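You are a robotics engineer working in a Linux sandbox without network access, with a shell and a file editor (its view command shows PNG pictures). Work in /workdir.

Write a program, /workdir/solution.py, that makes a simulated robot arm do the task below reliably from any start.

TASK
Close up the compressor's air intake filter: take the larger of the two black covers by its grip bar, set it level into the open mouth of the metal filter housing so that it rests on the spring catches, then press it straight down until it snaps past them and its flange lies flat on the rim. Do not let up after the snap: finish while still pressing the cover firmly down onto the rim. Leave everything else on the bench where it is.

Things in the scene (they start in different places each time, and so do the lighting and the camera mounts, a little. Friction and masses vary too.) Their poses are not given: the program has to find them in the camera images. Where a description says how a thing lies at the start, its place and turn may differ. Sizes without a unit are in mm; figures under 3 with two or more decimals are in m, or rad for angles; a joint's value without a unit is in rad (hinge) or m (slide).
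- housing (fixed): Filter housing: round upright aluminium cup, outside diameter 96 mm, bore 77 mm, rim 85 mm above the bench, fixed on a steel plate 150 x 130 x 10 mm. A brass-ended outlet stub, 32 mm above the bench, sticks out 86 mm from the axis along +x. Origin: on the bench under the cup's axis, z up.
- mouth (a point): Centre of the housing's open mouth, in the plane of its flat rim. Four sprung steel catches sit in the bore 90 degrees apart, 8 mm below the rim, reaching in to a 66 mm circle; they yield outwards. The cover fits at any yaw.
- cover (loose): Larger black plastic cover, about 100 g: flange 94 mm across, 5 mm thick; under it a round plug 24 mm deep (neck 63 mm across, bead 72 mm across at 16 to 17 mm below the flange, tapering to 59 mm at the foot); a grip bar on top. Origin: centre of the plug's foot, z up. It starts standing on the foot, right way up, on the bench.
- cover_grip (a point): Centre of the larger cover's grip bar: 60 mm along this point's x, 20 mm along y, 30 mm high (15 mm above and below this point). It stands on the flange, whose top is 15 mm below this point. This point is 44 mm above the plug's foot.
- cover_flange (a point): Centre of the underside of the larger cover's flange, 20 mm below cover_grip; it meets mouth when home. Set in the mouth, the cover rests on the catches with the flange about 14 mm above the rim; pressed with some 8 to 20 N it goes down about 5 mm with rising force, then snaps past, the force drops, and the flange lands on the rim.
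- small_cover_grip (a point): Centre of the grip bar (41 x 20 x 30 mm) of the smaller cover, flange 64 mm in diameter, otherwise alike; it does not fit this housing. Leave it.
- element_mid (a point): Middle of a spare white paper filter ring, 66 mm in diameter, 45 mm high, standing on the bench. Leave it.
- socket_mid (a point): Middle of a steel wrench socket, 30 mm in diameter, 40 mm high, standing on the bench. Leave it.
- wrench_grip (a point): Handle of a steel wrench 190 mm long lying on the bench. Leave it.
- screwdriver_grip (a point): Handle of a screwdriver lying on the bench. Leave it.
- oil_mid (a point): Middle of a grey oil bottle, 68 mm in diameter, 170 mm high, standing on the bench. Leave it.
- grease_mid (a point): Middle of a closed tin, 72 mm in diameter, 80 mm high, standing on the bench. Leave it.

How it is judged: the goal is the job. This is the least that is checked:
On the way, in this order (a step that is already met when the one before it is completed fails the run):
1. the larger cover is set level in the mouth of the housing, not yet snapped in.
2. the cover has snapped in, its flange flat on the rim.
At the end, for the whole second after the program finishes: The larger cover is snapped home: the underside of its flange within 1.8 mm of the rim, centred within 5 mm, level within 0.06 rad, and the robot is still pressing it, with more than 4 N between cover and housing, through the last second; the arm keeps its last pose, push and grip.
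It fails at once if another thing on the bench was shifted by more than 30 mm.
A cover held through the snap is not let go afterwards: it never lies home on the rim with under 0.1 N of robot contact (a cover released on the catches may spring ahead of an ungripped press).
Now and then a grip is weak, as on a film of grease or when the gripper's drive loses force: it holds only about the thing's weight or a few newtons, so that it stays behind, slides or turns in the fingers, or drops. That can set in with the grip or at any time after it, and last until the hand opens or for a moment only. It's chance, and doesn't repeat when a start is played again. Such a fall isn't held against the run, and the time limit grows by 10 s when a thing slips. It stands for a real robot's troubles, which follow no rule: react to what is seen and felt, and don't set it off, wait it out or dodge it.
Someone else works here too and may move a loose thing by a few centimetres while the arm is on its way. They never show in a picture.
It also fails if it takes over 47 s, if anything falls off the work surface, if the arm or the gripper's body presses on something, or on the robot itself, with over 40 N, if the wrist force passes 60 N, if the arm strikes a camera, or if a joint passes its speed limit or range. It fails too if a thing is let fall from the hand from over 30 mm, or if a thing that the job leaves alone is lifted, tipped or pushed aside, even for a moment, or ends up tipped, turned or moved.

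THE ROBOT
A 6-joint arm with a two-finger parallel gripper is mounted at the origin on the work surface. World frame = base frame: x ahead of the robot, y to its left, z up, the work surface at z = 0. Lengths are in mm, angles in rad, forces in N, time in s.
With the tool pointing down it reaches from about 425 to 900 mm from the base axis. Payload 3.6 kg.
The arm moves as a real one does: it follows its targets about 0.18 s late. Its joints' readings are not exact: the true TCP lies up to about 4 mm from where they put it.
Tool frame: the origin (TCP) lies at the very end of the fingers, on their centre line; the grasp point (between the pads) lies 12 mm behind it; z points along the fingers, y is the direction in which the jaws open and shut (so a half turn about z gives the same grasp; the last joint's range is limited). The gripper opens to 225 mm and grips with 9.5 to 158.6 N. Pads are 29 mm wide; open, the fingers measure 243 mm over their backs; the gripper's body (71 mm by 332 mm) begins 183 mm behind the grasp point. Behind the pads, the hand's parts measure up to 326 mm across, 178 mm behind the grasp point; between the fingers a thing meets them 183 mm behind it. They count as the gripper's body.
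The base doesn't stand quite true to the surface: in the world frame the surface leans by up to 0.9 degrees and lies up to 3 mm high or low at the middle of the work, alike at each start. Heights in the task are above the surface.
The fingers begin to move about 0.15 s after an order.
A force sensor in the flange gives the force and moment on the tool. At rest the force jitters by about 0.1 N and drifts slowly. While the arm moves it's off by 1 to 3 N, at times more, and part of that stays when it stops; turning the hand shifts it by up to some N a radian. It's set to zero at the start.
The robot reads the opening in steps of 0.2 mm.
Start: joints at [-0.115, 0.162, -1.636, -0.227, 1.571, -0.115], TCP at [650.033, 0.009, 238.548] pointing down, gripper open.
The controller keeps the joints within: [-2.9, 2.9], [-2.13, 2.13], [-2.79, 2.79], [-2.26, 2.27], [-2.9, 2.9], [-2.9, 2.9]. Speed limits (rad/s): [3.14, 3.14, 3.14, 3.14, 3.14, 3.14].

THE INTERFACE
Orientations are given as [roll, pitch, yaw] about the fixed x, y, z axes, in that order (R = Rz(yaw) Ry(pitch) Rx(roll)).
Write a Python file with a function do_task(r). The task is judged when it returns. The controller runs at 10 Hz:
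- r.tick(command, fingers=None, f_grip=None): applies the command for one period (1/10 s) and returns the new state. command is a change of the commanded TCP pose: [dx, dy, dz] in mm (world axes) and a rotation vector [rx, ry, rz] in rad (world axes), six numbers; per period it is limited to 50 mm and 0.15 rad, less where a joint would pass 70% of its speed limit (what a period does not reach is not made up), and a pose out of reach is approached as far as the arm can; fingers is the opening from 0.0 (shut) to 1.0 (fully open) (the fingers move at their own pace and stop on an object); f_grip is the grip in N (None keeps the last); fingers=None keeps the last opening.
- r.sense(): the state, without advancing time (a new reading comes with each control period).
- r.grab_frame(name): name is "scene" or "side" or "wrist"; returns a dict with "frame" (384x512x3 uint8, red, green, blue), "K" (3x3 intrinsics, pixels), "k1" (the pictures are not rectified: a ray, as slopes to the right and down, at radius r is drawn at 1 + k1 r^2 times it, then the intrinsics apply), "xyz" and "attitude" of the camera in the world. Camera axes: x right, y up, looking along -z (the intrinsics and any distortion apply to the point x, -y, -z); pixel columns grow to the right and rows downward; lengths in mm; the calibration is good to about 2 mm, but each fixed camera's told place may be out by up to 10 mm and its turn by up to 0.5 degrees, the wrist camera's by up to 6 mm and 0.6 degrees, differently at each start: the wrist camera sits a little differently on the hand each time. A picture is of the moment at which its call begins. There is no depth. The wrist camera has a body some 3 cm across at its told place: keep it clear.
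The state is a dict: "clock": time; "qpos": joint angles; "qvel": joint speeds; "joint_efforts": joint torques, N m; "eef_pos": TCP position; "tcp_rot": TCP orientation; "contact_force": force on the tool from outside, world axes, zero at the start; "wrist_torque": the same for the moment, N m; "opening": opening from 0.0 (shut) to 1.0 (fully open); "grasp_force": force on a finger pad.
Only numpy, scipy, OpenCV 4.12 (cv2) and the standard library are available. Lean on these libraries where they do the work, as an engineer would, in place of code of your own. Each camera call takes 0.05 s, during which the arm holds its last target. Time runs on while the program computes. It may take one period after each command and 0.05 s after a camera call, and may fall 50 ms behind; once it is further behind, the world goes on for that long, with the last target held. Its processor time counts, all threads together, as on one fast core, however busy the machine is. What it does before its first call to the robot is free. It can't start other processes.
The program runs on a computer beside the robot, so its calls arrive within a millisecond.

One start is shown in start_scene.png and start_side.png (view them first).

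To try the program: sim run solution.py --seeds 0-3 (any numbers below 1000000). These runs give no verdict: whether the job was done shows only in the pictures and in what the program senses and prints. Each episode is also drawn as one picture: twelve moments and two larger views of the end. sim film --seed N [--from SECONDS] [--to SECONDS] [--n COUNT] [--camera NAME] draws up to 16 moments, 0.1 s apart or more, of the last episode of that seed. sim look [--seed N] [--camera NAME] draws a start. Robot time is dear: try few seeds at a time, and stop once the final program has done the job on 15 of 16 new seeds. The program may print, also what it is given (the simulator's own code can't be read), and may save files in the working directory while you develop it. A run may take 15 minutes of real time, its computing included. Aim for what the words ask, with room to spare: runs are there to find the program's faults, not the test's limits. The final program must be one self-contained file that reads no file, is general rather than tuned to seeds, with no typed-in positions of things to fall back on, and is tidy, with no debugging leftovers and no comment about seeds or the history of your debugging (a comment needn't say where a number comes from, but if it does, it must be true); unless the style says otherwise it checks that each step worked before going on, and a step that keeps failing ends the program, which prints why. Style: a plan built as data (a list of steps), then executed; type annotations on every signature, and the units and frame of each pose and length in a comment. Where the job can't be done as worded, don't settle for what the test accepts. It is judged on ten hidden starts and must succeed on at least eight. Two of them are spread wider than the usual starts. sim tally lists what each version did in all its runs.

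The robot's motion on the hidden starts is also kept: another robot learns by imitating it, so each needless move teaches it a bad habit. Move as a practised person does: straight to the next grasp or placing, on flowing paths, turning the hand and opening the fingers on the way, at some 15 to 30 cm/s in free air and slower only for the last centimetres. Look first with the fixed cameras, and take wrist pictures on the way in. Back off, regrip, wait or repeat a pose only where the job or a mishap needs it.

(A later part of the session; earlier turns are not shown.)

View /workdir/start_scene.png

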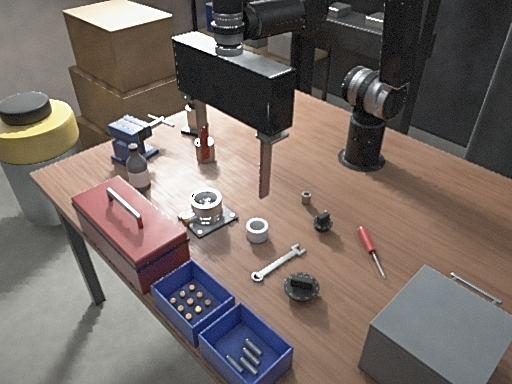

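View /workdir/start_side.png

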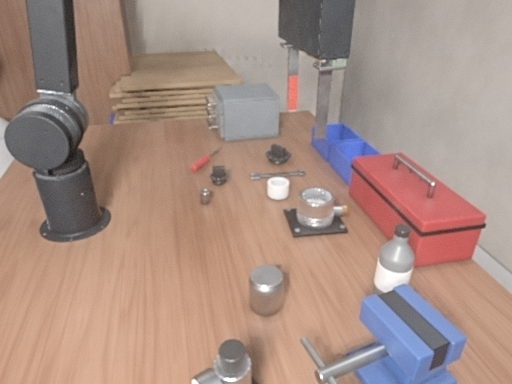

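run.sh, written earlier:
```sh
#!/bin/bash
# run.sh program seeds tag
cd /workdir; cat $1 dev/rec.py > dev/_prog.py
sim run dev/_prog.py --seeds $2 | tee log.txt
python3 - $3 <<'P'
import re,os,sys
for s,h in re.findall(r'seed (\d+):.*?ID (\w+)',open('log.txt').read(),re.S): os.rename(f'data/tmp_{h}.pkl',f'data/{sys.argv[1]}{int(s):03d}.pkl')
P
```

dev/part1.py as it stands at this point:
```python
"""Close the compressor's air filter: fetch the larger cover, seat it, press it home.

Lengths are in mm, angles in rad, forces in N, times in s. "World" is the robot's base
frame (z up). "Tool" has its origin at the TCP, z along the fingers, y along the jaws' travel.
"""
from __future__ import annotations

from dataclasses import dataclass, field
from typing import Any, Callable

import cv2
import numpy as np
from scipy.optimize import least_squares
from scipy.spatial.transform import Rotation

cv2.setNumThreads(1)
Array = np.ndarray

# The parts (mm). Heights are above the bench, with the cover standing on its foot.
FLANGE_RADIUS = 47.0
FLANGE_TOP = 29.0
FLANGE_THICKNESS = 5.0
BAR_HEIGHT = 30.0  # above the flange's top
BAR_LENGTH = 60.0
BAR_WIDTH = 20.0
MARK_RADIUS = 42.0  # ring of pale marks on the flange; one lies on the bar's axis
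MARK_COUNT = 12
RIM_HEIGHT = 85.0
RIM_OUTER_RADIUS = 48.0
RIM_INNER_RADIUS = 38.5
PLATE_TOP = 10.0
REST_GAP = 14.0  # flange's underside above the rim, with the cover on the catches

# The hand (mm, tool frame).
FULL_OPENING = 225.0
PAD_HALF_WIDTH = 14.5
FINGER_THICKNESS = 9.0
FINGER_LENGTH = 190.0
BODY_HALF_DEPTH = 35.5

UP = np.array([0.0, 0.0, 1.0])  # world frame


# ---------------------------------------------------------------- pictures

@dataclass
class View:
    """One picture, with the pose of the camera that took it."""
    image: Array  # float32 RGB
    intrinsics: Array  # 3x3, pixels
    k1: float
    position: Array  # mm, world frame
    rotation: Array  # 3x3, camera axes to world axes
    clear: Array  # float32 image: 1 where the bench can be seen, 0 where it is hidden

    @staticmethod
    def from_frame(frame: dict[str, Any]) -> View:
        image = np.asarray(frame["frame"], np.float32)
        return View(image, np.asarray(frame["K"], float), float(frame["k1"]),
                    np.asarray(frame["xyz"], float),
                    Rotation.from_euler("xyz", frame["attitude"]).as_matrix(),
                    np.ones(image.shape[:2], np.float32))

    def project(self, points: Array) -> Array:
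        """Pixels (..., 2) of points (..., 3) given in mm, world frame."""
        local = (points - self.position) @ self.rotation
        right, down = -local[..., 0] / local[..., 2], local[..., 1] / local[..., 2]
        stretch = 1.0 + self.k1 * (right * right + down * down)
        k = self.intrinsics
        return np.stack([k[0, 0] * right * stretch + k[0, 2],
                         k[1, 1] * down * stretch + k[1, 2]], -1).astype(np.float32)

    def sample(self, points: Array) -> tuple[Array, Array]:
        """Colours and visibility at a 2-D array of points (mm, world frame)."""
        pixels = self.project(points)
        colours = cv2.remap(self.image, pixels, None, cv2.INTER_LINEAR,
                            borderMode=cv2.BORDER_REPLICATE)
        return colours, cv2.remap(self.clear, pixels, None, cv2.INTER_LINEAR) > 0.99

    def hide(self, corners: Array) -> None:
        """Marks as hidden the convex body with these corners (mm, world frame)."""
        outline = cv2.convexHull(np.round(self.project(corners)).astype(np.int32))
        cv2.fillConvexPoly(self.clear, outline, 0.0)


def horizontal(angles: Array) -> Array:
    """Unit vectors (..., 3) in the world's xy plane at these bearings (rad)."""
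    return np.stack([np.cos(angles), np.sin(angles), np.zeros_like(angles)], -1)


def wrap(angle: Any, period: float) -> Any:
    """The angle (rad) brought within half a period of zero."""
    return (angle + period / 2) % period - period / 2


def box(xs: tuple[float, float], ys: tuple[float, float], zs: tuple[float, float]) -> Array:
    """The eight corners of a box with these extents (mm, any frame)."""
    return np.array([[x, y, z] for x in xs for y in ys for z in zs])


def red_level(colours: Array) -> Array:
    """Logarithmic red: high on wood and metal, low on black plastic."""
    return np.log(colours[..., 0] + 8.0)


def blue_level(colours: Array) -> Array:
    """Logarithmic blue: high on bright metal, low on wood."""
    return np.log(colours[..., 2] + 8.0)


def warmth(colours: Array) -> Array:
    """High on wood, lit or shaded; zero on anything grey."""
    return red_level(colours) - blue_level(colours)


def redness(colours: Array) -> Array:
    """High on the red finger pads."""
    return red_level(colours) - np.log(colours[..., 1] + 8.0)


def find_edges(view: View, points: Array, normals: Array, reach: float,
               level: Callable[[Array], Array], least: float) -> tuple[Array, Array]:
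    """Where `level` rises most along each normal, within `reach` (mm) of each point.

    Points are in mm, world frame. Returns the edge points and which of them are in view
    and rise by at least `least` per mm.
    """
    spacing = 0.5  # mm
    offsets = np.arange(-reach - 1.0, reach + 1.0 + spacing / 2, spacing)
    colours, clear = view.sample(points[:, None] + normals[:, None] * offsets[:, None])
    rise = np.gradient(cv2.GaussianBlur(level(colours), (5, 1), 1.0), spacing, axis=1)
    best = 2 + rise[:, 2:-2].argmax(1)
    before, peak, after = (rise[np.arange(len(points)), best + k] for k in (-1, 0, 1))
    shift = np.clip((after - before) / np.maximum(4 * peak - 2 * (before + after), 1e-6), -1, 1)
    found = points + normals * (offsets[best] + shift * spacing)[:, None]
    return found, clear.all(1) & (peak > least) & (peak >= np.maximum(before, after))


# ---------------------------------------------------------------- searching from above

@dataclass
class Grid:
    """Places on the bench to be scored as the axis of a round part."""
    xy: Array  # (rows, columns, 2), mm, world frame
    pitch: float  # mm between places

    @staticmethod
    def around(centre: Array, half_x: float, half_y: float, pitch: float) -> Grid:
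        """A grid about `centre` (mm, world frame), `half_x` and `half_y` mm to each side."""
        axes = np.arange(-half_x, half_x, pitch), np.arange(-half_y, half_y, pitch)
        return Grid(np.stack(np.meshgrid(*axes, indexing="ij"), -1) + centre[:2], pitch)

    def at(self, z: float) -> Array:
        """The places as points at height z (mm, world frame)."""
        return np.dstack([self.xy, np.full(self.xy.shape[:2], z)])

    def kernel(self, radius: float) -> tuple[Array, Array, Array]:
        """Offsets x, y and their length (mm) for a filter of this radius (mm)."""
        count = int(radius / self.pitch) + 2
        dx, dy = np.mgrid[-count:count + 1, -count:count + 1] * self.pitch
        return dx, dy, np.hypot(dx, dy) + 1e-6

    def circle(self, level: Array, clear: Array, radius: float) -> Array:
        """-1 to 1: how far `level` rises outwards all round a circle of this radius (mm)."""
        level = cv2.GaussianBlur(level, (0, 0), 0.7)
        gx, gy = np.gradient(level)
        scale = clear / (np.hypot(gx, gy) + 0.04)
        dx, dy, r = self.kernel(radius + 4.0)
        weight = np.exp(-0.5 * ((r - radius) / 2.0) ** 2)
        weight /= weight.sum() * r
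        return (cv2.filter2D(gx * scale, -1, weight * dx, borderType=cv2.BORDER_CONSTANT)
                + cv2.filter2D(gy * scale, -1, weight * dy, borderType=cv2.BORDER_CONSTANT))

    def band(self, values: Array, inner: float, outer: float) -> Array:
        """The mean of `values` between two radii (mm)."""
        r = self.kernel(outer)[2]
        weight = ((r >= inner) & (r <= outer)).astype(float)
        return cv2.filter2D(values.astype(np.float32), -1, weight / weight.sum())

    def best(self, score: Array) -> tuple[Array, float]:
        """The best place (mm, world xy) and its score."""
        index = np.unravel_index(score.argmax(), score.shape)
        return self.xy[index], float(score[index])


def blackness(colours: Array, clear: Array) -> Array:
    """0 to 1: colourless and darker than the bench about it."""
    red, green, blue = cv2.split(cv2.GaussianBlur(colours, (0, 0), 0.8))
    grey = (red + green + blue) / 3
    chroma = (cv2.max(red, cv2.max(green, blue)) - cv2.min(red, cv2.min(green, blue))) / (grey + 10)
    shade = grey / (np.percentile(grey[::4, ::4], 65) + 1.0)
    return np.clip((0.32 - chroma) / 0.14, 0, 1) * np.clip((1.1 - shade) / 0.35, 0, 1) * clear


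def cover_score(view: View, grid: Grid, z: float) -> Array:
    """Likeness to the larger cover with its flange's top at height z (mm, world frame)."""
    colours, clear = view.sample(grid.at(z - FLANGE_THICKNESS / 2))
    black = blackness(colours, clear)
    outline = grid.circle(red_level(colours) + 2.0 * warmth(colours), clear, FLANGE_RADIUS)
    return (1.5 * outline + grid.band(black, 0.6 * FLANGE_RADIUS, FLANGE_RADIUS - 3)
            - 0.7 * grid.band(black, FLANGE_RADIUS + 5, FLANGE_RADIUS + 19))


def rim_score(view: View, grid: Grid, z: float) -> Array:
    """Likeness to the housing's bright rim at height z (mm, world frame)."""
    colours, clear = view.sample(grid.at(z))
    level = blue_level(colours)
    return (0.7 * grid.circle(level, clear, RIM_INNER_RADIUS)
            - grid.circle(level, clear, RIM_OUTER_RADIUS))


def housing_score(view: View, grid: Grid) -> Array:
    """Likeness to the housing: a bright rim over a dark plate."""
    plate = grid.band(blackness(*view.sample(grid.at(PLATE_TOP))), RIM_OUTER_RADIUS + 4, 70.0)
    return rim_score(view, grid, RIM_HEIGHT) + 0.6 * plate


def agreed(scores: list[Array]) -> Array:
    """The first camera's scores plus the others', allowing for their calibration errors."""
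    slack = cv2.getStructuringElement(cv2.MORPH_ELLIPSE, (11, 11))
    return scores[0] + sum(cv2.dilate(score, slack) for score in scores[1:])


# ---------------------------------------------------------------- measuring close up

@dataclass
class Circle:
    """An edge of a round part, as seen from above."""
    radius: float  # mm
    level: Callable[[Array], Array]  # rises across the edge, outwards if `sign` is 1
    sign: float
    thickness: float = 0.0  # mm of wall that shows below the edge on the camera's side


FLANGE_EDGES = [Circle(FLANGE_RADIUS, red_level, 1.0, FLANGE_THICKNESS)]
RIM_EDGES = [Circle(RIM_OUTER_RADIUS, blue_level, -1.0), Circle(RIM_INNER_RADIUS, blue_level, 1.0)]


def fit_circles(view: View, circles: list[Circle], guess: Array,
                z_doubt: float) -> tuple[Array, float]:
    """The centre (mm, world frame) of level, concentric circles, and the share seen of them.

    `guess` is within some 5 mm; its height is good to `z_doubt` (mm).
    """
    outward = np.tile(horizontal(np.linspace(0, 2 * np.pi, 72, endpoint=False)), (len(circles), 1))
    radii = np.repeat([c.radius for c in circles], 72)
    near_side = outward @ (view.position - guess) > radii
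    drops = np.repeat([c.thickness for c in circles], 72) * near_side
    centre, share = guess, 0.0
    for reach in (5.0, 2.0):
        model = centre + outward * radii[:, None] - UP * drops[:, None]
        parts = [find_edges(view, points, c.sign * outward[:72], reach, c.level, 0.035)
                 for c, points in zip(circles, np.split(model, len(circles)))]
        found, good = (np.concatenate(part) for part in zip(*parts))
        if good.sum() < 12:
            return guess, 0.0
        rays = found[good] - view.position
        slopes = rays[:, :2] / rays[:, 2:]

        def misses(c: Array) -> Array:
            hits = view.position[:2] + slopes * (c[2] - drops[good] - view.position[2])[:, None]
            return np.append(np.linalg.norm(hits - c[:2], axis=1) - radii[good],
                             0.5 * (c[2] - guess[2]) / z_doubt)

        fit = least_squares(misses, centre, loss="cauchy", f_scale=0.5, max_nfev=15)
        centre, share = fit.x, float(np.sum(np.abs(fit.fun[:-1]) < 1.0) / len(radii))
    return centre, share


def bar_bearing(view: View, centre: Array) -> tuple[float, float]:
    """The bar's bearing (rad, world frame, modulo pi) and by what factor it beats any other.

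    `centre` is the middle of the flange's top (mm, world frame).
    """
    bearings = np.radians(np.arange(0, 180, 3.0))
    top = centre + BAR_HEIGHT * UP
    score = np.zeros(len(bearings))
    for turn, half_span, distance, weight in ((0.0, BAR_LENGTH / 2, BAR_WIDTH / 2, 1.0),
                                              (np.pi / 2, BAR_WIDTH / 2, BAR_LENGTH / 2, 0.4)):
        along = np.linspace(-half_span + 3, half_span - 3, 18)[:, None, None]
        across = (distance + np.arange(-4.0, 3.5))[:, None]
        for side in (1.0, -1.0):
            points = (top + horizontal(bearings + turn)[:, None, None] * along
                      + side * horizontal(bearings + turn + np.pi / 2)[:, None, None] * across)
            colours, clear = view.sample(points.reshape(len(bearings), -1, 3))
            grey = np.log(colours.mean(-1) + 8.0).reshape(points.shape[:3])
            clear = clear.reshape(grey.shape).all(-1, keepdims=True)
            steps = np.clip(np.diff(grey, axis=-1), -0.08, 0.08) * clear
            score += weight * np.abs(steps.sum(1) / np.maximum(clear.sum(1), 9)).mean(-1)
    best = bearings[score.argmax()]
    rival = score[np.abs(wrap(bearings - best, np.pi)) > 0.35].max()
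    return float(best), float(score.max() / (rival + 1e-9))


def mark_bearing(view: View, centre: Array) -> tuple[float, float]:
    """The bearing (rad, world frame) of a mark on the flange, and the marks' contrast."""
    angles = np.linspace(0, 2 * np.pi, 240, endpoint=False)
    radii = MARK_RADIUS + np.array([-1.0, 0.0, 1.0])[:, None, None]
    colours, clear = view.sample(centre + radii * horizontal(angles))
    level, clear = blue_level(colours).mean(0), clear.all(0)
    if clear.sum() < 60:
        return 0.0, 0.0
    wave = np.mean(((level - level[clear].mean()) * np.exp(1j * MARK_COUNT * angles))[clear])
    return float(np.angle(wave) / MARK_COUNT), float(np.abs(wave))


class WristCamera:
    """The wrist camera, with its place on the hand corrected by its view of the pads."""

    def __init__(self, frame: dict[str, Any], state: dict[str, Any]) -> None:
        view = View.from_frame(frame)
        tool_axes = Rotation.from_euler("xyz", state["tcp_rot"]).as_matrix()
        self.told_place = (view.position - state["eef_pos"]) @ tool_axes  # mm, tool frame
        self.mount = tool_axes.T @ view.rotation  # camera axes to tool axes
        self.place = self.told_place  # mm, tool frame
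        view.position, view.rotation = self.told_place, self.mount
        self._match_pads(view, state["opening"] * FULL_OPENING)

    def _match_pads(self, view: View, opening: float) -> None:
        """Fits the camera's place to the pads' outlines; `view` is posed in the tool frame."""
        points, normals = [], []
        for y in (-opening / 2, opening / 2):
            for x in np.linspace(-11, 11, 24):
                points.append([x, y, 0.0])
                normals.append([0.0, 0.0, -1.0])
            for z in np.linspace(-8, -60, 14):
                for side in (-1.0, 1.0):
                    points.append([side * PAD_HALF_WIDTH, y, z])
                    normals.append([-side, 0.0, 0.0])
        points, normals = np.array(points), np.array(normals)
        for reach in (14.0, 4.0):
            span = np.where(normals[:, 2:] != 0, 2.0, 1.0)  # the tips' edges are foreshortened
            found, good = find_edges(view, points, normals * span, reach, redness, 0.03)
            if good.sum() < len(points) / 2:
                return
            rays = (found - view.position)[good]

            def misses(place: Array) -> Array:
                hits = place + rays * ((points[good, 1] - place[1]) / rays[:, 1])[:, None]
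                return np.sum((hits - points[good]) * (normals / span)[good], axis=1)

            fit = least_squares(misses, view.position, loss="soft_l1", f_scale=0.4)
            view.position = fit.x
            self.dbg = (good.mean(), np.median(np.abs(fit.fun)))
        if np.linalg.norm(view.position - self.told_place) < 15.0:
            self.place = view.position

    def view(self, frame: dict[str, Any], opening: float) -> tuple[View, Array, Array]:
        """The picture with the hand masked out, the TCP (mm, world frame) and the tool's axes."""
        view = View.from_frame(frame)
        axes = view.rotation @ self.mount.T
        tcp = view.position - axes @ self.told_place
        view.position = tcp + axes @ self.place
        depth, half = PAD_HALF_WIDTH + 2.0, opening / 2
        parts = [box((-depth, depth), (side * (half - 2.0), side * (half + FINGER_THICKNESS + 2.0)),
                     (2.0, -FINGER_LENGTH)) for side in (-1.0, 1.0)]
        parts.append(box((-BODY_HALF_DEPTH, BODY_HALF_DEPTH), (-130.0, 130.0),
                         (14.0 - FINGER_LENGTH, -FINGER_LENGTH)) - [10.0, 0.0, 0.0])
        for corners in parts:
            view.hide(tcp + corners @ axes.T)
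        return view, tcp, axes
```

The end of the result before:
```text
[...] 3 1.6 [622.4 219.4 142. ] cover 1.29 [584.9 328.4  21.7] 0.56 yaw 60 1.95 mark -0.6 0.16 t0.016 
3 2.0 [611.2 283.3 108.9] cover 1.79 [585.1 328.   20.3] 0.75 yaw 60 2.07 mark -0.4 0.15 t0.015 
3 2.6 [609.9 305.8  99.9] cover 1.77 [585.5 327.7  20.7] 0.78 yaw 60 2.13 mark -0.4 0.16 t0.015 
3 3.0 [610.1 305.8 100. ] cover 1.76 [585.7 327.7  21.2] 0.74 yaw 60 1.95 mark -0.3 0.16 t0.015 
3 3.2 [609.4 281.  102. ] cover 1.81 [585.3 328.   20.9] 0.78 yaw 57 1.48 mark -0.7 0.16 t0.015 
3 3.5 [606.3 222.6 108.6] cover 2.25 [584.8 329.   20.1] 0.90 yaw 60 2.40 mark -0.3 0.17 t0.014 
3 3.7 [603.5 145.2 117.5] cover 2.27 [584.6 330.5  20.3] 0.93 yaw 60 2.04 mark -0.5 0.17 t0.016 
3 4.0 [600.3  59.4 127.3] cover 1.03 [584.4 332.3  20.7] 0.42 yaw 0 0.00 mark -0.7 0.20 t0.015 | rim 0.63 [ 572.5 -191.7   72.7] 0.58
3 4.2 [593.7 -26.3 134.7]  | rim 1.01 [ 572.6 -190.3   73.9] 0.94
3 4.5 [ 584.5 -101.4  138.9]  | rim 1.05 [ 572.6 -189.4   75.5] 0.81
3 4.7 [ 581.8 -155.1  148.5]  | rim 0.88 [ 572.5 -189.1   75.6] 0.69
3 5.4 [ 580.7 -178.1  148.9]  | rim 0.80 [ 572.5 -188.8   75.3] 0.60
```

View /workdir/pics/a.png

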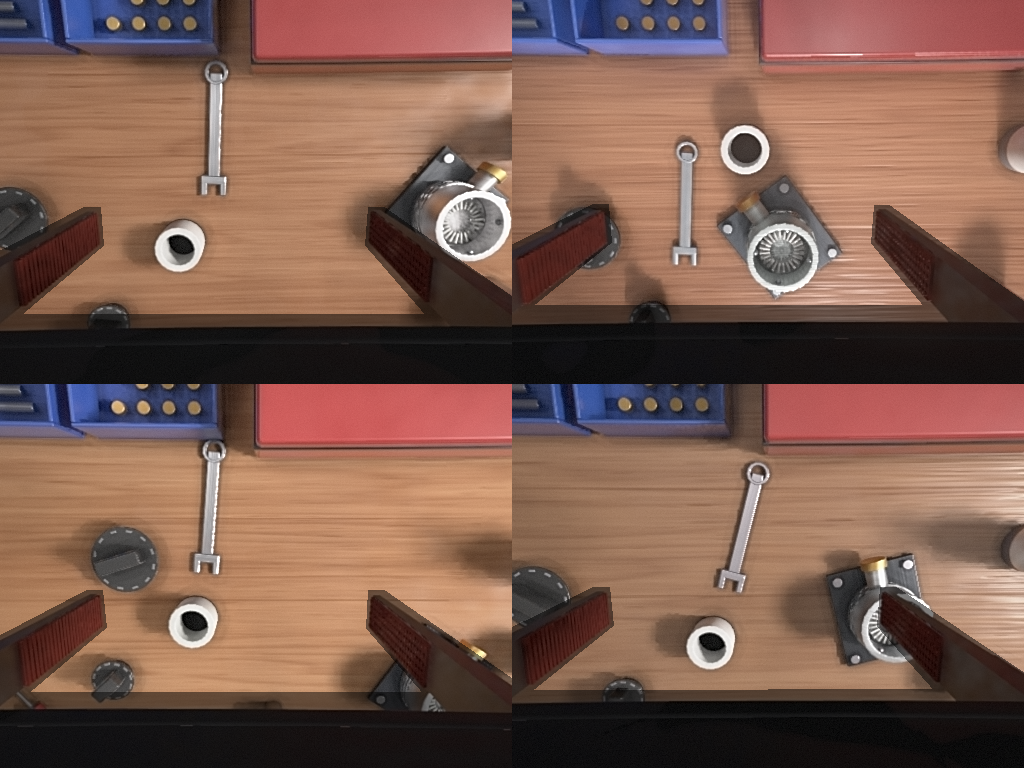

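```bash
cd /workdir/dev; python3 - <<'E'
s=open('part1.py').read()
s=s.replace('''            return np.append(np.linalg.norm(hits - c[:2], axis=1) - radii[good],
                             0.5 * (c[2] - guess[2]) / z_doubt)

        fit = least_squares(misses, centre, loss="cauchy", f_scale=0.5, max_nfev=15)
        centre, share = fit.x, float(np.sum(np.abs(fit.fun[:-1]) < 1.0) / len(radii))''',
'''            off = np.linalg.norm(hits - c[:2], axis=1) - radii[good]
            return np.append(np.arctan(off), (c[2] - guess[2]) / z_doubt)  # stray edges saturate

        fit = least_squares(misses, centre, method="lm", max_nfev=60)
        centre, share = fit.x, float(np.sum(np.abs(fit.fun[:-1]) < np.arctan(1.0)) / len(radii))''')
s=s.replace("for reach in (5.0, 2.0):","for reach in (6.0, 2.0):")
s=s.replace("points.append([x, y, 0.0])","points.append([x, y, -PAD_SETBACK])").replace("np.linspace(-8, -60, 14)","np.linspace(-14, -66, 14)")
s=s.replace("FINGER_THICKNESS = 9.0","PAD_SETBACK = 6.0  # how far behind the TCP the red of a pad seems to end in the wrist picture\nFINGER_THICKNESS = 9.0")
s=s.replace("            self.dbg = (good.mean(), np.median(np.abs(fit.fun)))\n","")
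open('part1.py','w').write(s)
E
cat > part2.py <<'E'


# ---------------------------------------------------------------- moving

PERIOD = 0.1  # s
MEAN_SPEED = 200.0  # mm/s over a stroke in free air; the peak is half as much again
MEAN_TURN_RATE = 0.95  # rad/s
INNER_REACH = 432.0  # mm from the base axis; paths bend round this
MOST_WRIST_TURN = 2.55  # rad between the hand's yaw and the arm's bearing


@dataclass
class Stroke:
    """A smooth change of pose. Overlapping strokes add up to a flowing path."""
    change: Array  # x, y, z (mm) and yaw (rad), world frame
    start: float  # s
    duration: float  # s

    def done_by(self, time: float) -> Array:
        u = np.clip((time - self.start) / self.duration, 0.0, 1.0)
        return self.change * u * u * (3 - 2 * u)


class Arm:
    """The arm with the tool pointing down. Poses are x, y, z (mm), yaw (rad), world frame."""

    def __init__(self, robot: Any) -> None:
        self.robot = robot
        self.state = robot.sense()
        self.commanded = np.append(self.state["eef_pos"], self.state["tcp_rot"][2])
        self.origin = self.commanded.copy()
        self.strokes: list[Stroke] = []
        self.jaws: float | None = None  # mm
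        self.grip: float | None = None  # N

    @property
    def now(self) -> float:
        return float(self.robot.sense()["clock"])

    @property
    def tcp(self) -> Array:
        """The measured TCP (mm, world frame)."""
        return np.asarray(self.state["eef_pos"])

    @property
    def force(self) -> Array:
        """The force on the tool (N, world frame)."""
        return np.asarray(self.state["contact_force"])

    @property
    def opening(self) -> float:
        """The measured gap between the pads (mm)."""
        return float(self.state["opening"] * FULL_OPENING)

    @property
    def goal(self) -> Array:
        """The pose at which the present strokes end."""
        return self.origin + sum(stroke.change for stroke in self.strokes)

    @property
    def time_left(self) -> float:
        """Time (s) until the present strokes end."""
        now = self.now
        return max([0.0] + [stroke.start + stroke.duration - now for stroke in self.strokes])

    def move(self, goal: Array, least_time: float = 0.0, delay: float = 0.0) -> None:
        """Adds the stroke that makes the path end at the pose `goal`."""
        change = goal - self.goal
        distance = float(np.linalg.norm(change[:3]))
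        duration = max(least_time, distance / MEAN_SPEED, 0.07 * distance ** 0.5,
                       abs(change[3]) / MEAN_TURN_RATE, PERIOD)
        self.strokes.append(Stroke(change, self.now + delay, duration))

    def halt(self) -> None:
        """Drops the rest of the path."""
        self.origin, self.strokes = self.commanded.copy(), []

    def step(self) -> None:
        """Follows the path for one period."""
        time = self.now + PERIOD
        pose = self.origin + sum(stroke.done_by(time) for stroke in self.strokes)
        pose[:2] *= max(1.0, min(INNER_REACH, np.hypot(*self.goal[:2])) / np.hypot(*pose[:2]))
        change = pose - self.commanded
        change /= max(1.0, np.linalg.norm(change[:3]) / 48.0, abs(change[3]) / 0.148)
        self.commanded = self.commanded + change
        fingers = None if self.jaws is None else self.jaws / FULL_OPENING
        self.state = self.robot.tick([*change[:3], 0.0, 0.0, change[3]],
                                     fingers=fingers, f_grip=self.grip)

    def nudge(self, shift: Array) -> None:
        """Shifts the path by `shift` (mm, world frame) within one period."""
        self.origin = self.origin + np.append(shift, 0.0)
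        self.step()

    def finish(self) -> None:
        """Follows the path to its end."""
        while self.time_left > 1e-3:
            self.step()


def tool_axes(yaw: float) -> Array:
    """Tool axes to world axes, with the tool pointing down at this yaw (rad)."""
    return Rotation.from_euler("xyz", [np.pi, 0.0, yaw]).as_matrix()


# ---------------------------------------------------------------- the job

APPROACH_OPENING = 64.0  # mm; the fingers stay within the flange's outline
HOVER = 70.0  # mm, fingertips above the flange as the hand turns into its descent
TIP_GAP = 5.0  # mm, fingertips above the flange when gripping
GRIP_FORCE = 50.0  # N
CARRY_GAP = 46.0  # mm, flange's underside above the rim in transit; the plug hangs 24 mm lower
VIEW_SECTOR = 1.9  # rad to each side of the tool's x in which the hand does not hide the housing
SEAT_FORCE = 3.0  # N, well short of the snap
PRESS_FORCE = 26.0  # N, more than the snap takes
TICKS_PER_PICTURE = 3


class StepFailed(Exception):
    """A step's check did not hold; the message says why."""


@dataclass
class Job:
    """The robot and what is known of the cover and the housing."""
    arm: Arm
    camera: WristCamera = field(init=False)
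    cover: Array = field(init=False)  # middle of the flange's top; mm, world frame
    bar: float = field(init=False)  # the grip bar's bearing; rad, world frame
    held: Array = field(init=False)  # middle of the flange's top in the hand; mm, tool frame
    mouth: Array = field(init=False)  # mm, world frame
    mouth_seen: bool = False  # whether the wrist camera has measured it
    force_zero: Array = field(init=False)  # N, world frame: the reading just before contact

    def picture(self) -> tuple[View, Array, Array]:
        """A wrist picture, with the TCP (mm, world frame) and the tool's axes at that moment."""
        return self.camera.view(self.arm.robot.grab_frame("wrist"), self.arm.opening)

    def flange_gap(self) -> float:
        """Height (mm) of the held cover's flange above the rim."""
        return float(self.arm.tcp[2] - self.held[2] - FLANGE_THICKNESS - self.mouth[2])


def work_area() -> Grid:
    """The part of the bench that the arm can reach."""
    return Grid.around(np.array([600.0, 0.0]), 330.0, 540.0, 3.0)


def spot_cover(job: Job, view: View) -> bool:
    """Updates the standing cover's pose from a wrist picture; False if it is not clearly seen."""
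    grid = Grid.around(job.cover, 130.0, 130.0, 2.0)
    place, score = grid.best(cover_score(view, grid, job.cover[2]))
    centre, share = fit_circles(view, FLANGE_EDGES, np.append(place, job.cover[2]), 5.0)
    bar, lead = bar_bearing(view, centre)
    mark, contrast = mark_bearing(view, centre)
    LOG('cover', job.arm.now, score, centre, share, np.degrees(bar), lead, np.degrees(mark), contrast)
    if score < 1.1 or share < 0.45 or contrast < 0.04:
        return False
    bar = bar if lead > 1.5 else job.bar
    job.cover, job.bar = centre, bar + wrap(mark - bar, 2 * np.pi / MARK_COUNT)
    return True


def spot_mouth(job: Job, view: View) -> None:
    """Updates the mouth's place from a wrist picture, if most of the rim shows in it."""
    grid = Grid.around(job.mouth, 84.0, 84.0, 2.0)
    near = np.linalg.norm(grid.xy - job.mouth[:2], axis=-1) < (10.0 if job.mouth_seen else 32.0)
    place, score = grid.best(np.where(near, rim_score(view, grid, job.mouth[2]), -np.inf))
    if score < 0.5:
        return
    centre, share = fit_circles(view, RIM_EDGES, np.append(place, job.mouth[2]), 3.0)
    LOG('mouth', job.arm.now, score, centre, share)
    if share > 0.55:
        job.mouth, job.mouth_seen = centre, True


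def spot_held_cover(job: Job, view: View, tcp: Array, axes: Array) -> bool:
    """Updates the cover's place in the hand (TCP in mm, world frame); False if not seen there."""
    centre, share = fit_circles(view, FLANGE_EDGES, tcp + axes @ job.held, 5.0)
    LOG('held', job.arm.now, (centre - tcp) @ axes, share, mark_bearing(view, centre))
    if share < 0.45:
        return False
    job.held = (centre - tcp) @ axes
    return True


def viewing_yaw(job: Job, yaw: float) -> float:
    """The hand's yaw (rad) nearest to `yaw` that keeps the housing in view during the carry."""
    way = job.mouth - job.cover
    off = wrap(yaw - np.arctan2(way[1], way[0]), 2 * np.pi)
    return float(yaw - off + np.clip(off, -VIEW_SECTOR, VIEW_SECTOR))


def grasp_yaw(job: Job) -> float:
    """The hand's yaw (rad) across the bar that takes the least turning, now and in the carry."""
    bearing = np.arctan2(job.cover[1], job.cover[0])
    yaws = [yaw for yaw in job.bar + np.pi * np.arange(-3, 4) if abs(yaw - bearing) < MOST_WRIST_TURN]
    return float(min(yaws, key=lambda yaw: abs(yaw - job.arm.goal[3]) + abs(viewing_yaw(job, yaw) - yaw)))


def over_cover(job: Job, height: float) -> Array:
    """The pose (world frame) with the fingertips `height` mm above the flange, across the bar."""
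    return np.append(job.cover + height * UP, grasp_yaw(job))


def over_mouth(job: Job, gap: float, yaw: float) -> Array:
    """The pose (world frame) that holds the flange's underside `gap` mm above the mouth."""
    return np.append(job.mouth + (gap + FLANGE_THICKNESS) * UP - tool_axes(yaw) @ job.held, yaw)


def check_grip(job: Job) -> None:
    if abs(job.arm.opening - BAR_WIDTH) > 4.0:
        raise StepFailed(f"the bar is not between the pads (opening {job.arm.opening:.1f} mm)")


def survey(job: Job) -> None:
    """Finds the housing and the larger cover from where the arm stands."""
    robot, grid = job.arm.robot, work_area()
    views = [View.from_frame(robot.grab_frame(name)) for name in ("scene", "side")]
    frame = robot.grab_frame("wrist")
    job.camera = WristCamera(frame, robot.sense())
    views.append(job.camera.view(frame, job.arm.opening)[0])
    place, score = grid.best(agreed([housing_score(view, grid) for view in views]))
    if score < 1.2:
        raise StepFailed("the housing is not to be seen")
    job.mouth = np.append(place, RIM_HEIGHT)
    spot_mouth(job, views[2])
    scores = agreed([cover_score(view, grid, FLANGE_TOP) for view in views])
    free = np.linalg.norm(grid.xy - job.mouth[:2], axis=-1) > 105.0
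    place, score = grid.best(scores * free)
    if score < 2.0:
        raise StepFailed("the larger cover is not to be seen")
    job.cover = np.append(place, FLANGE_TOP)
    job.bar = bar_bearing(views[0], job.cover)[0]
    LOG('survey', job.cover, np.degrees(job.bar), job.mouth, job.camera.place - job.camera.told_place)


def reach(job: Job) -> None:
    """Brings the fingers down on either side of the bar, following the cover by eye."""
    arm = job.arm
    arm.jaws = APPROACH_OPENING
    height, seen_at = HOVER, -np.inf
    arm.move(over_cover(job, height))
    deadline = arm.now + arm.time_left + 2.5
    for tick in itertools.count(1):
        arm.step()
        if tick % TICKS_PER_PICTURE == 0 and arm.tcp[2] > job.cover[2] + BAR_HEIGHT + 15.0:
            before = job.cover
            if spot_cover(job, job.picture()[0]):
                seen_at = arm.now
                if np.linalg.norm((job.cover - before)[:2]) > 12.0:
                    height = HOVER
                arm.move(over_cover(job, height), least_time=max(0.3, arm.time_left - 0.3))
        if height == HOVER:
            if arm.now - seen_at < 0.45 and arm.time_left < 0.4 and arm.opening < 110.0:
                height = TIP_GAP
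                arm.move(over_cover(job, height), least_time=0.8)
            elif arm.now > deadline:
                raise StepFailed("the wrist camera does not find the cover")
        elif arm.force[2] > 12.0:
            raise StepFailed("the fingers landed on something")
        elif arm.time_left < 1e-3:
            return


def grip(job: Job) -> None:
    """Closes the fingers on the bar."""
    arm = job.arm
    arm.jaws, arm.grip = 0.0, GRIP_FORCE
    for _ in range(12):
        before = arm.opening
        arm.step()
        if arm.opening < APPROACH_OPENING - 10.0 and before - arm.opening < 4.0:
            break
    check_grip(job)
    job.held = (job.cover - arm.tcp) @ tool_axes(arm.commanded[3]) * [1.0, 0.0, 1.0]


def carry(job: Job) -> None:
    """Lifts the cover over the clutter and brings it above the mouth, measuring both on the way."""
    arm = job.arm
    yaw = viewing_yaw(job, arm.goal[3])
    arrival = over_mouth(job, CARRY_GAP, yaw)
    arm.move(np.array([*arm.goal[:2], arrival[2], arm.goal[3]]), least_time=0.75)
    arm.move(arrival, least_time=1.0, delay=0.35)
    for tick in itertools.count(1):
        arm.step()
        check_grip(job)
        if arm.time_left < 0.25:
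            break
        if tick % TICKS_PER_PICTURE == 0:
            view, tcp, axes = job.picture()
            spot_held_cover(job, view, tcp, axes)
            ring = (FLANGE_RADIUS + 3.0) * horizontal(np.linspace(0, 2 * np.pi, 24))
            view.hide(tcp + axes @ job.held + ring)
            spot_mouth(job, view)
            arm.move(over_mouth(job, CARRY_GAP, yaw), least_time=arm.time_left)
    if not job.mouth_seen:
        raise StepFailed("the wrist camera did not find the housing's rim")


def yield_sideways(force: Array) -> Array:
    """The shift (mm, world frame) in one period that lets the bore centre the plug."""
    side = force * [1.0, 1.0, 0.0]
    size = float(np.linalg.norm(side))
    return side / max(size, 1e-6) * np.clip(0.05 * (size - 2.0), 0.0, 0.8)


def seat(job: Job) -> None:
    """Lowers the plug into the mouth until it rests on the catches."""
    arm = job.arm
    arm.move(over_mouth(job, REST_GAP + 5.0, arm.goal[3]), least_time=0.8)
    while arm.time_left > 0.15:
        arm.step()
        check_grip(job)
    job.force_zero = arm.force
    while (force := arm.force - job.force_zero)[2] < SEAT_FORCE:
        arm.nudge(yield_sideways(force) - 1.0 * UP)
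        LOG('seat', arm.now, job.flange_gap(), arm.commanded[:3] - arm.tcp, arm.force - job.force_zero, arm.state['wrist_torque'])
        if job.flange_gap() < 2.0:
            raise StepFailed("the cover met no catches")


def press(job: Job) -> None:
    """Presses the cover past the catches and keeps it pressed on the rim."""
    arm = job.arm
    for _ in range(45):
        force = arm.force - job.force_zero
        arm.nudge(yield_sideways(force) - np.clip(0.04 * (PRESS_FORCE - force[2]), -1.0, 1.0) * UP)
        LOG('press', arm.now, job.flange_gap(), arm.commanded[:3] - arm.tcp, arm.force - job.force_zero, arm.state['wrist_torque'])
    spot_held_cover(job, *job.picture())


def do_task(r: Any) -> None:
    job = Job(Arm(r))
    for step in (survey, reach, grip, carry, seat, press):
        LOG('--', step.__name__, job.arm.now)
        try:
            step(job)
        except StepFailed as e:
            print(e)
            for _ in range(8): job.arm.halt(); job.arm.step()
            job.picture(); r.grab_frame('scene'); r.grab_frame('side')
            return
E
sed -i 's/^from dataclasses/import itertools\nfrom dataclasses/' part1.py
cat > log.py <<'E'
def LOG(*a):
    print(*[x if isinstance(x,str) else np.round(x,2).tolist() for x in a])
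E
cat part1.py part2.py log.py > v.py; ./run.sh dev/v.py 0-1 a
```

```text
seed 0: ran (13.67 s, 0.17 s of it while the program computed)
  peaks (forces smoothed over 0.04 s; joint_speed as a share of its limit): {'wrist_N': 53.86, 'joint_speed': 0.4}
  printed:
    -- survey 0.0
    mouth 0.25 1.0 [599.75, -299.69, 76.92] 0.83
    survey [588.0, 318.0, 29.0] 132.0 [599.75, -299.69, 76.92] [3.49, -2.19, 1.63]
    -- reach 0.32
    cover 0.67 1.08 [593.48, 327.79, 28.98] 0.33 129.0 3.01 9.79 0.18
    cover 1.02 1.3 [594.47, 326.62, 29.86] 0.5 132.0 1.78 10.23 0.16
    cover 1.37 0.79 [595.47, 327.04, 26.77] 0.38 0.0 0.0 9.58 0.17
    cover 1.72 1.38 [597.08, 325.02, 26.68] 0.57 132.0 1.4 9.47 0.14
    cover 2.07 1.78 [598.09, 324.23, 25.78] 0.61 129.0 3.37 10.35 0.14
    -- grip 2.57
    -- carry 3.17
    held 3.52 [0.66, -0.96, 4.07] 0.69 [0.2, 0.14]
    held 3.87 [0.56, -0.85, 4.91] 0.71 [0.2, 0.14]
    held 4.22 [0.53, -0.91, 5.2] 0.72 [0.2, 0.14]
    held 4.57 [0.46, -0.89, 5.25] 0.72 [0.2, 0.14]
    held 4.92 [0.29, -1.01, 5.42] 0.75 [0.2, 0.15]
    held 5.27 [0.4, -0.9, 5.09] 0.74 [0.2, 0.16]
    held 5.62 [0.32, -0.92, 5.49] 0.74 [0.2, 0.16]
    mouth 5.62 0.73 [600.97, -299.52, 76.96] 0.6
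    held 5.97 [-0.03, -1.09, 6.01] 0.76 [0.2, 0.17]
    mouth 5.97 1.27 [600.78, -298.17, 79.84] 0.88
    held 6.32 [0.31, -0.93, 5.67] 0.71 [0.2, 0.18]
    mouth 6.32 0.83 [600.27, -297.65, 80.46] 0.48
    -- seat 6.42
    seat 7.22 24.05 [-0.94, 0.31, -6.05] [0.06, -0.03, -0.4] [-0.09, -0.19, -0.07]
    seat 7.32 20.9 [-0.66, 0.14, -3.9] [0.36, -0.49, -0.28] [-0.13, -0.22, -0.06]
    seat 7.42 18.91 [-0.51, 0.1, -2.91] [-0.13, -0.38, -0.21] [-0.11, -0.19, -0.07]
    seat 7.52 17.56 [-0.45, 0.09, -2.56] [0.48, -0.41, 0.09] [-0.1, -0.22, -0.06]
    seat 7.62 16.5 [-0.45, 0.07, -2.5] [-0.39, 0.95, 1.37] [0.39, 0.11, -0.04]
    seat 7.72 15.2 [-0.22, -0.08, -2.2] [-0.07, 1.82, 0.43] [0.59, 0.04, -0.07]
    seat 7.82 14.2 [-0.26, -0.1, -2.2] [-1.28, 3.94, 3.58] [1.26, 0.42, -0.06]
    -- press 7.82
    press 7.92 13.55 [-0.43, 0.06, -2.44] [-5.02, 7.77, 10.37] [2.51, 1.68, -0.07]
    press 8.02 12.97 [-0.7, 0.39, -2.49] [-7.91, 9.36, 15.57] [3.35, 2.63, -0.07]
    press 8.12 12.54 [-1.01, 0.8, -2.48] [-8.75, 10.55, 17.82] [3.59, 2.91, -0.09]
    press 8.22 12.21 [-1.34, 1.19, -2.47] [-8.13, 9.88, 18.96] [3.4, 2.61, -0.07]
    press 8.32 11.88 [-1.58, 1.58, -2.43] [-5.79, 8.17, 17.44] [2.73, 1.83, -0.05]
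    press 8.42 11.51 [-1.67, 1.83, -2.4] [-4.24, 6.37, 17.21] [2.17, 1.26, -0.04]
    press 8.52 11.16 [-1.68, 1.97, -2.4] [-3.67, 5.23, 17.45] [1.74, 1.05, -0.04]
    press 8.62 10.84 [-1.66, 2.07, -2.42] [-1.78, 3.44, 15.46] [1.29, 0.37, -0.02]
    press 8.72 10.6 [-1.61, 2.08, -2.61] [-1.45, 3.21, 15.41] [1.09, 0.34, -0.04]
    press 8.82 10.33 [-1.5, 2.06, -2.76] [-1.1, 2.74, 12.66] [0.91, 0.1, -0.04]
    press 8.92 10.04 [-1.37, 2.01, -3.0] [-0.51, 2.55, 12.15] [0.92, 0.02, -0.03]
    press 9.02 9.91 [-1.36, 2.04, -3.42] [-2.08, 3.58, 14.54] [1.28, 0.62, -0.06]
    press 9.12 9.75 [-1.42, 2.12, -3.72] [-3.15, 4.06, 15.06] [1.48, 0.87, -0.07]
    press 9.22 9.23 [-1.59, 2.3, -3.64] [-1.22, 2.14, 13.42] [0.89, 0.2, -0.06]
    press 9.32 7.72 [-0.84, 1.87, -2.64] [1.43, 0.18, 0.13] [-0.0, -0.37, -0.07]
    press 9.42 6.37 [-0.26, 1.51, -2.28] [2.8, -1.68, 0.85] [-0.58, -1.12, -0.04]
    press 9.52 5.45 [-0.03, 1.4, -2.36] [2.16, -2.66, 0.61] [-0.94, -0.9, -0.11]
    press 9.62 4.06 [0.44, 1.11, -1.98] [0.74, -3.48, -0.91] [-1.32, -0.26, -0.05]
    press 9.72 3.0 [0.53, 0.96, -1.91] [0.34, -2.41, -0.56] [-0.79, -0.32, -0.06]
    press 9.82 2.07 [0.47, 0.94, -1.99] [0.81, -1.3, -0.26] [-0.38, -0.4, -0.07]
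    press 9.92 1.17 [0.37, 0.99, -2.08] [0.67, -1.23, 0.16] [-0.18, -0.55, -0.06]
    press 10.02 0.18 [0.15, 0.59, -2.1] [-0.31, -0.52, 0.25] [-0.13, -0.2, -0.07]
    press 10.12 -0.51 [-0.24, 0.47, -2.4] [-0.39, -0.5, 5.12] [-0.0, 0.01, -0.02]
    press 10.22 -0.61 [-1.0, 0.75, -3.14] [-2.02, 0.08, 11.52] [0.41, 0.3, -0.03]
    press 10.32 -0.63 [-1.7, 1.04, -3.7] [-3.24, 0.96, 17.99] [0.95, 0.93, -0.05]
    press 10.42 -0.64 [-2.26, 1.34, -4.01] [-4.59, 2.16, 23.17] [1.3, 1.48, -0.06]
    press 10.52 -0.66 [-2.64, 1.54, -4.1] [-7.14, 3.93, 27.79] [1.88, 2.48, -0.06]
    press 10.62 -0.66 [-2.98, 1.71, -4.04] [-9.37, 5.13, 32.66] [2.33, 3.26, -0.04]
    press 10.72 -0.68 [-3.4, 1.95, -3.75] [-11.29, 6.3, 38.33] [2.74, 4.0, -0.06]
    press 10.82 -0.68 [-3.9, 2.23, -3.26] [-13.65, 7.73, 45.33] [3.2, 4.76, -0.05]
    press 10.92 -0.7 [-4.49, 2.57, -2.46] [-13.6, 7.76, 50.87] [3.22, 4.81, -0.06]
    press 11.02 -0.71 [-5.06, 2.9, -1.45] [-11.6, 6.46, 53.61] [2.77, 4.1, -0.04]
    press 11.12 -0.66 [-5.44, 3.1, -0.51] [5.22, -4.38, 30.09] [-0.83, -1.76, -0.04]
    press 11.22 -0.63 [-4.79, 2.67, -0.37] [4.16, -3.73, 22.88] [-0.79, -1.48, -0.08]
    press 11.32 -0.63 [-4.43, 2.41, -0.5] [3.59, -3.91, 20.67] [-0.72, -1.29, -0.07]
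    press 11.42 -0.64 [-4.3, 2.27, -0.7] [3.74, -4.1, 20.7] [-0.73, -1.28, -0.07]
    press 11.52 -0.63 [-4.19, 2.12, -0.92] [3.81, -3.74, 20.78] [-0.73, -1.28, -0.08]
    press 11.62 -0.61 [-4.07, 2.04, -1.15] [3.68, -3.79, 20.44] [-0.72, -1.28, -0.09]
    press 11.72 -0.63 [-3.96, 1.9, -1.35] [3.64, -3.72, 20.55] [-0.72, -1.27, -0.08]
    press 11.82 -0.63 [-3.85, 1.79, -1.58] [4.02, -3.96, 20.32] [-0.73, -1.28, -0.08]
    press 11.92 -0.62 [-3.73, 1.64, -1.81] [3.91, -3.91, 20.63] [-0.72, -1.3, -0.08]
    press 12.02 -0.61 [-3.6, 1.54, -2.03] [3.96, -3.72, 20.49] [-0.73, -1.28, -0.08]
    press 12.12 -0.61 [-3.47, 1.45, -2.25] [4.04, -3.72, 20.46] [-0.72, -1.28, -0.07]
    press 12.22 -0.62 [-3.34, 1.31, -2.46] [3.58, -3.53, 20.58] [-0.73, -1.28, -0.08]
    press 12.32 -0.63 [-3.23, 1.2, -2.67] [3.92, -3.84, 20.45] [-0.73, -1.29, -0.08]
    held 12.37 [0.33, -1.14, 4.78] 0.65 [0.2, 0.17]
    ID 28af87
seed 1: ran (12.06 s, 0.16 s of it while the program computed)
  peaks (forces smoothed over 0.04 s; joint_speed as a share of its limit): {'wrist_N': 53.28, 'joint_speed': 0.21}
  printed:
    -- survey 0.0
    mouth 0.24 1.23 [555.49, -42.5, 86.13] 0.9
    survey [582.0, 240.0, 29.0] 0.0 [555.49, -42.5, 86.13] [2.45, 2.05, -1.92]
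    -- reach 0.31
    cover 0.66 0.83 [561.74, 243.38, 26.11] 0.38 0.0 0.0 -3.46 0.14
    cover 1.01 1.11 [562.14, 242.4, 24.91] 0.53 0.0 0.0 -3.01 0.13
    cover 1.36 1.64 [564.01, 239.89, 27.01] 0.76 0.0 1.57 -3.7 0.12
    cover 1.71 1.9 [565.38, 238.55, 28.51] 0.79 177.0 2.94 -3.63 0.12
    -- grip 2.31
    -- carry 2.91
    held 3.26 [0.29, -1.5, 5.51] 0.75 [-0.07, 0.12]
    held 3.61 [-0.01, -1.58, 6.09] 0.75 [-0.07, 0.13]
    held 3.96 [0.06, -1.59, 6.08] 0.75 [-0.07, 0.12]
    mouth 3.96 1.14 [556.94, -43.51, 84.19] 0.9
    held 4.31 [-0.08, -1.64, 6.18] 0.71 [-0.07, 0.13]
    mouth 4.31 1.16 [556.66, -42.58, 85.19] 0.9
    -- seat 4.51
    seat 5.31 23.82 [-0.31, -0.07, -5.82] [-0.55, 0.07, 0.02] [0.0, -0.01, 0.0]
    seat 5.41 20.74 [-0.27, -0.01, -3.74] [-0.45, -0.44, -0.25] [-0.0, -0.0, 0.0]
    seat 5.51 18.8 [-0.3, 0.01, -2.8] [-0.24, -0.15, 0.2] [0.0, -0.0, -0.01]
    seat 5.61 17.48 [-0.34, 0.04, -2.48] [-0.46, 0.05, 0.29] [-0.01, -0.0, -0.0]
    seat 5.71 16.34 [-0.34, 0.04, -2.34] [-0.47, -0.11, 0.05] [-0.0, -0.0, 0.0]
    seat 5.81 15.31 [-0.35, 0.04, -2.31] [-0.56, -0.24, 0.26] [0.01, -0.02, -0.01]
    seat 5.91 14.29 [-0.34, 0.06, -2.29] [-0.54, 0.19, 0.13] [0.01, 0.0, 0.0]
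    seat 6.01 13.27 [-0.33, 0.05, -2.27] [-0.62, 0.07, 0.28] [-0.0, -0.01, -0.01]
    seat 6.11 12.28 [-0.33, 0.03, -2.28] [-1.48, 0.53, 1.97] [0.12, 0.32, 0.0]
    seat 6.21 11.53 [-0.56, 0.05, -2.53] [-3.07, 2.22, 6.64] [0.77, 0.84, 0.01]
    -- press 6.21
    press 6.31 10.88 [-0.92, 0.15, -2.66] [-4.69, 3.69, 10.95] [1.32, 1.46, 0.07]
    press 6.41 10.41 [-1.34, 0.33, -2.79] [-7.95, 4.4, 16.1] [1.52, 2.54, 0.02]
    press 6.51 9.8 [-1.59, 0.49, -2.57] [-6.78, 4.05, 15.8] [1.42, 2.27, 0.04]
    press 6.61 9.45 [-1.83, 0.64, -2.63] [-7.47, 4.04, 17.28] [1.41, 2.45, 0.05]
    press 6.71 9.09 [-2.01, 0.78, -2.62] [-5.52, 3.6, 15.75] [1.23, 1.73, 0.05]
    press 6.81 8.79 [-2.09, 0.88, -2.73] [-4.22, 3.17, 14.8] [1.0, 1.34, 0.06]
    press 6.91 8.39 [-2.03, 0.96, -2.78] [-3.23, 2.35, 13.26] [0.85, 0.98, 0.1]
    press 7.01 8.01 [-1.98, 0.97, -2.91] [-3.38, 3.09, 14.82] [1.1, 1.07, 0.13]
    press 7.11 7.59 [-2.0, 1.05, -2.94] [-2.59, 3.1, 13.56] [0.95, 0.82, 0.11]
    press 7.21 6.58 [-1.46, 0.99, -2.42] [2.54, 0.77, -3.82] [0.54, -0.81, 0.07]
    press 7.31 5.2 [-0.57, 0.88, -2.04] [0.97, -0.96, 2.42] [-0.52, -0.46, 0.08]
    press 7.41 4.57 [-0.65, 0.91, -2.35] [1.55, -1.68, 2.41] [-0.53, -0.71, 0.08]
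    press 7.51 3.63 [-0.59, 0.86, -2.36] [2.6, -1.0, 0.83] [-0.32, -1.19, 0.12]
    press 7.61 2.38 [-0.2, 0.72, -2.1] [3.59, 0.7, -2.19] [0.21, -1.55, 0.06]
    press 7.71 1.26 [0.01, 0.7, -1.98] [4.01, 2.09, -1.69] [0.79, -1.55, 0.02]
    press 7.81 0.36 [0.02, 0.77, -2.08] [2.87, 1.6, -0.83] [0.58, -1.14, 0.03]
    press 7.91 -0.72 [0.15, 0.83, -2.0] [1.34, 0.32, -0.33] [0.22, -0.53, 0.01]
    press 8.01 -1.75 [0.17, 0.85, -1.98] [-0.26, 0.04, 0.47] [0.01, -0.01, 0.01]
    press 8.11 -2.18 [-0.49, 0.98, -2.55] [-1.3, -0.25, 7.11] [0.23, 0.31, 0.05]
    press 8.21 -2.25 [-1.47, 0.93, -3.23] [-2.4, 0.24, 14.37] [0.49, 0.77, 0.03]
    press 8.31 -2.27 [-2.3, 0.99, -3.68] [-4.2, 0.58, 21.68] [0.72, 1.49, 0.0]
    press 8.41 -2.3 [-2.79, 1.05, -3.82] [-13.47, 1.69, 34.54] [1.15, 4.76, -0.07]
    press 8.51 -2.34 [-3.46, 1.15, -3.44] [-16.92, 1.84, 40.61] [1.31, 5.97, -0.07]
    press 8.61 -2.32 [-4.25, 1.21, -2.87] [-18.86, 2.49, 47.6] [1.46, 6.63, -0.08]
    press 8.71 -2.35 [-5.02, 1.33, -1.98] [-17.08, 1.91, 50.88] [1.33, 6.0, -0.08]
    press 8.81 -2.35 [-5.77, 1.41, -0.99] [-13.63, 1.77, 50.8] [1.13, 5.0, -0.07]
    press 8.91 -2.28 [-6.01, 1.41, -0.06] [2.61, -1.44, 22.82] [0.17, -0.75, -0.03]
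    press 9.01 -2.16 [-5.37, 1.26, -0.31] [1.92, -1.51, 14.43] [-0.06, -0.63, -0.05]
    press 9.11 -2.2 [-4.77, 1.11, -0.73] [2.38, -2.0, 15.41] [-0.09, -0.64, -0.04]
    press 9.21 -2.24 [-4.63, 1.06, -1.12] [2.81, -2.28, 17.98] [-0.18, -0.83, -0.02]
    press 9.31 -2.26 [-4.54, 1.02, -1.42] [3.21, -2.27, 20.43] [-0.21, -0.89, -0.02]
    press 9.41 -2.27 [-4.44, 0.94, -1.63] [3.91, -2.43, 22.54] [-0.25, -1.08, -0.02]
    press 9.51 -2.28 [-4.32, 0.89, -1.76] [3.86, -2.64, 23.09] [-0.26, -1.14, -0.02]
    press 9.61 -2.3 [-4.2, 0.79, -1.86] [4.0, -2.55, 23.29] [-0.27, -1.16, -0.02]
    press 9.71 -2.28 [-4.09, 0.73, -1.98] [4.02, -2.55, 23.17] [-0.25, -1.16, -0.03]
    press 9.81 -2.27 [-3.99, 0.65, -2.11] [4.05, -2.64, 23.23] [-0.27, -1.16, -0.02]
    press 9.91 -2.28 [-3.86, 0.58, -2.21] [4.06, -2.78, 23.28] [-0.25, -1.17, -0.01]
    press 10.01 -2.27 [-3.76, 0.49, -2.33] [4.02, -2.6, 23.18] [-0.27, -1.15, -0.02]
    press 10.11 -2.26 [-3.65, 0.42, -2.45] [3.62, -2.51, 23.61] [-0.26, -1.16, -0.02]
    press 10.21 -2.26 [-3.54, 0.35, -2.55] [3.88, -2.42, 23.39] [-0.27, -1.16, -0.02]
    press 10.31 -2.29 [-3.42, 0.28, -2.62] [3.82, -2.48, 23.16] [-0.26, -1.17, -0.02]
    press 10.41 -2.27 [-3.32, 0.21, -2.75] [4.02, -2.37, 23.43] [-0.27, -1.18, -0.02]
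    press 10.51 -2.28 [-3.21, 0.16, -2.85] [0.85, -1.82, 22.45] [-0.03, 0.01, -0.02]
    press 10.61 -2.29 [-3.2, 0.15, -2.98] [0.66, -1.77, 22.33] [-0.03, 0.01, -0.02]
    press 10.71 -2.27 [-3.21, 0.15, -3.14] [0.86, -1.83, 22.23] [-0.03, 0.01, -0.01]
    held 10.76 [0.18, -1.46, 5.13] 0.69 [-0.06, 0.12]
    ID eb9438
seed 0 drawn, picture: /workdir/pics/film_32_0.png
seed 1 drawn, picture: /workdir/pics/film_32_1.png
2 run
```

View /workdir/pics/film_32_0.png

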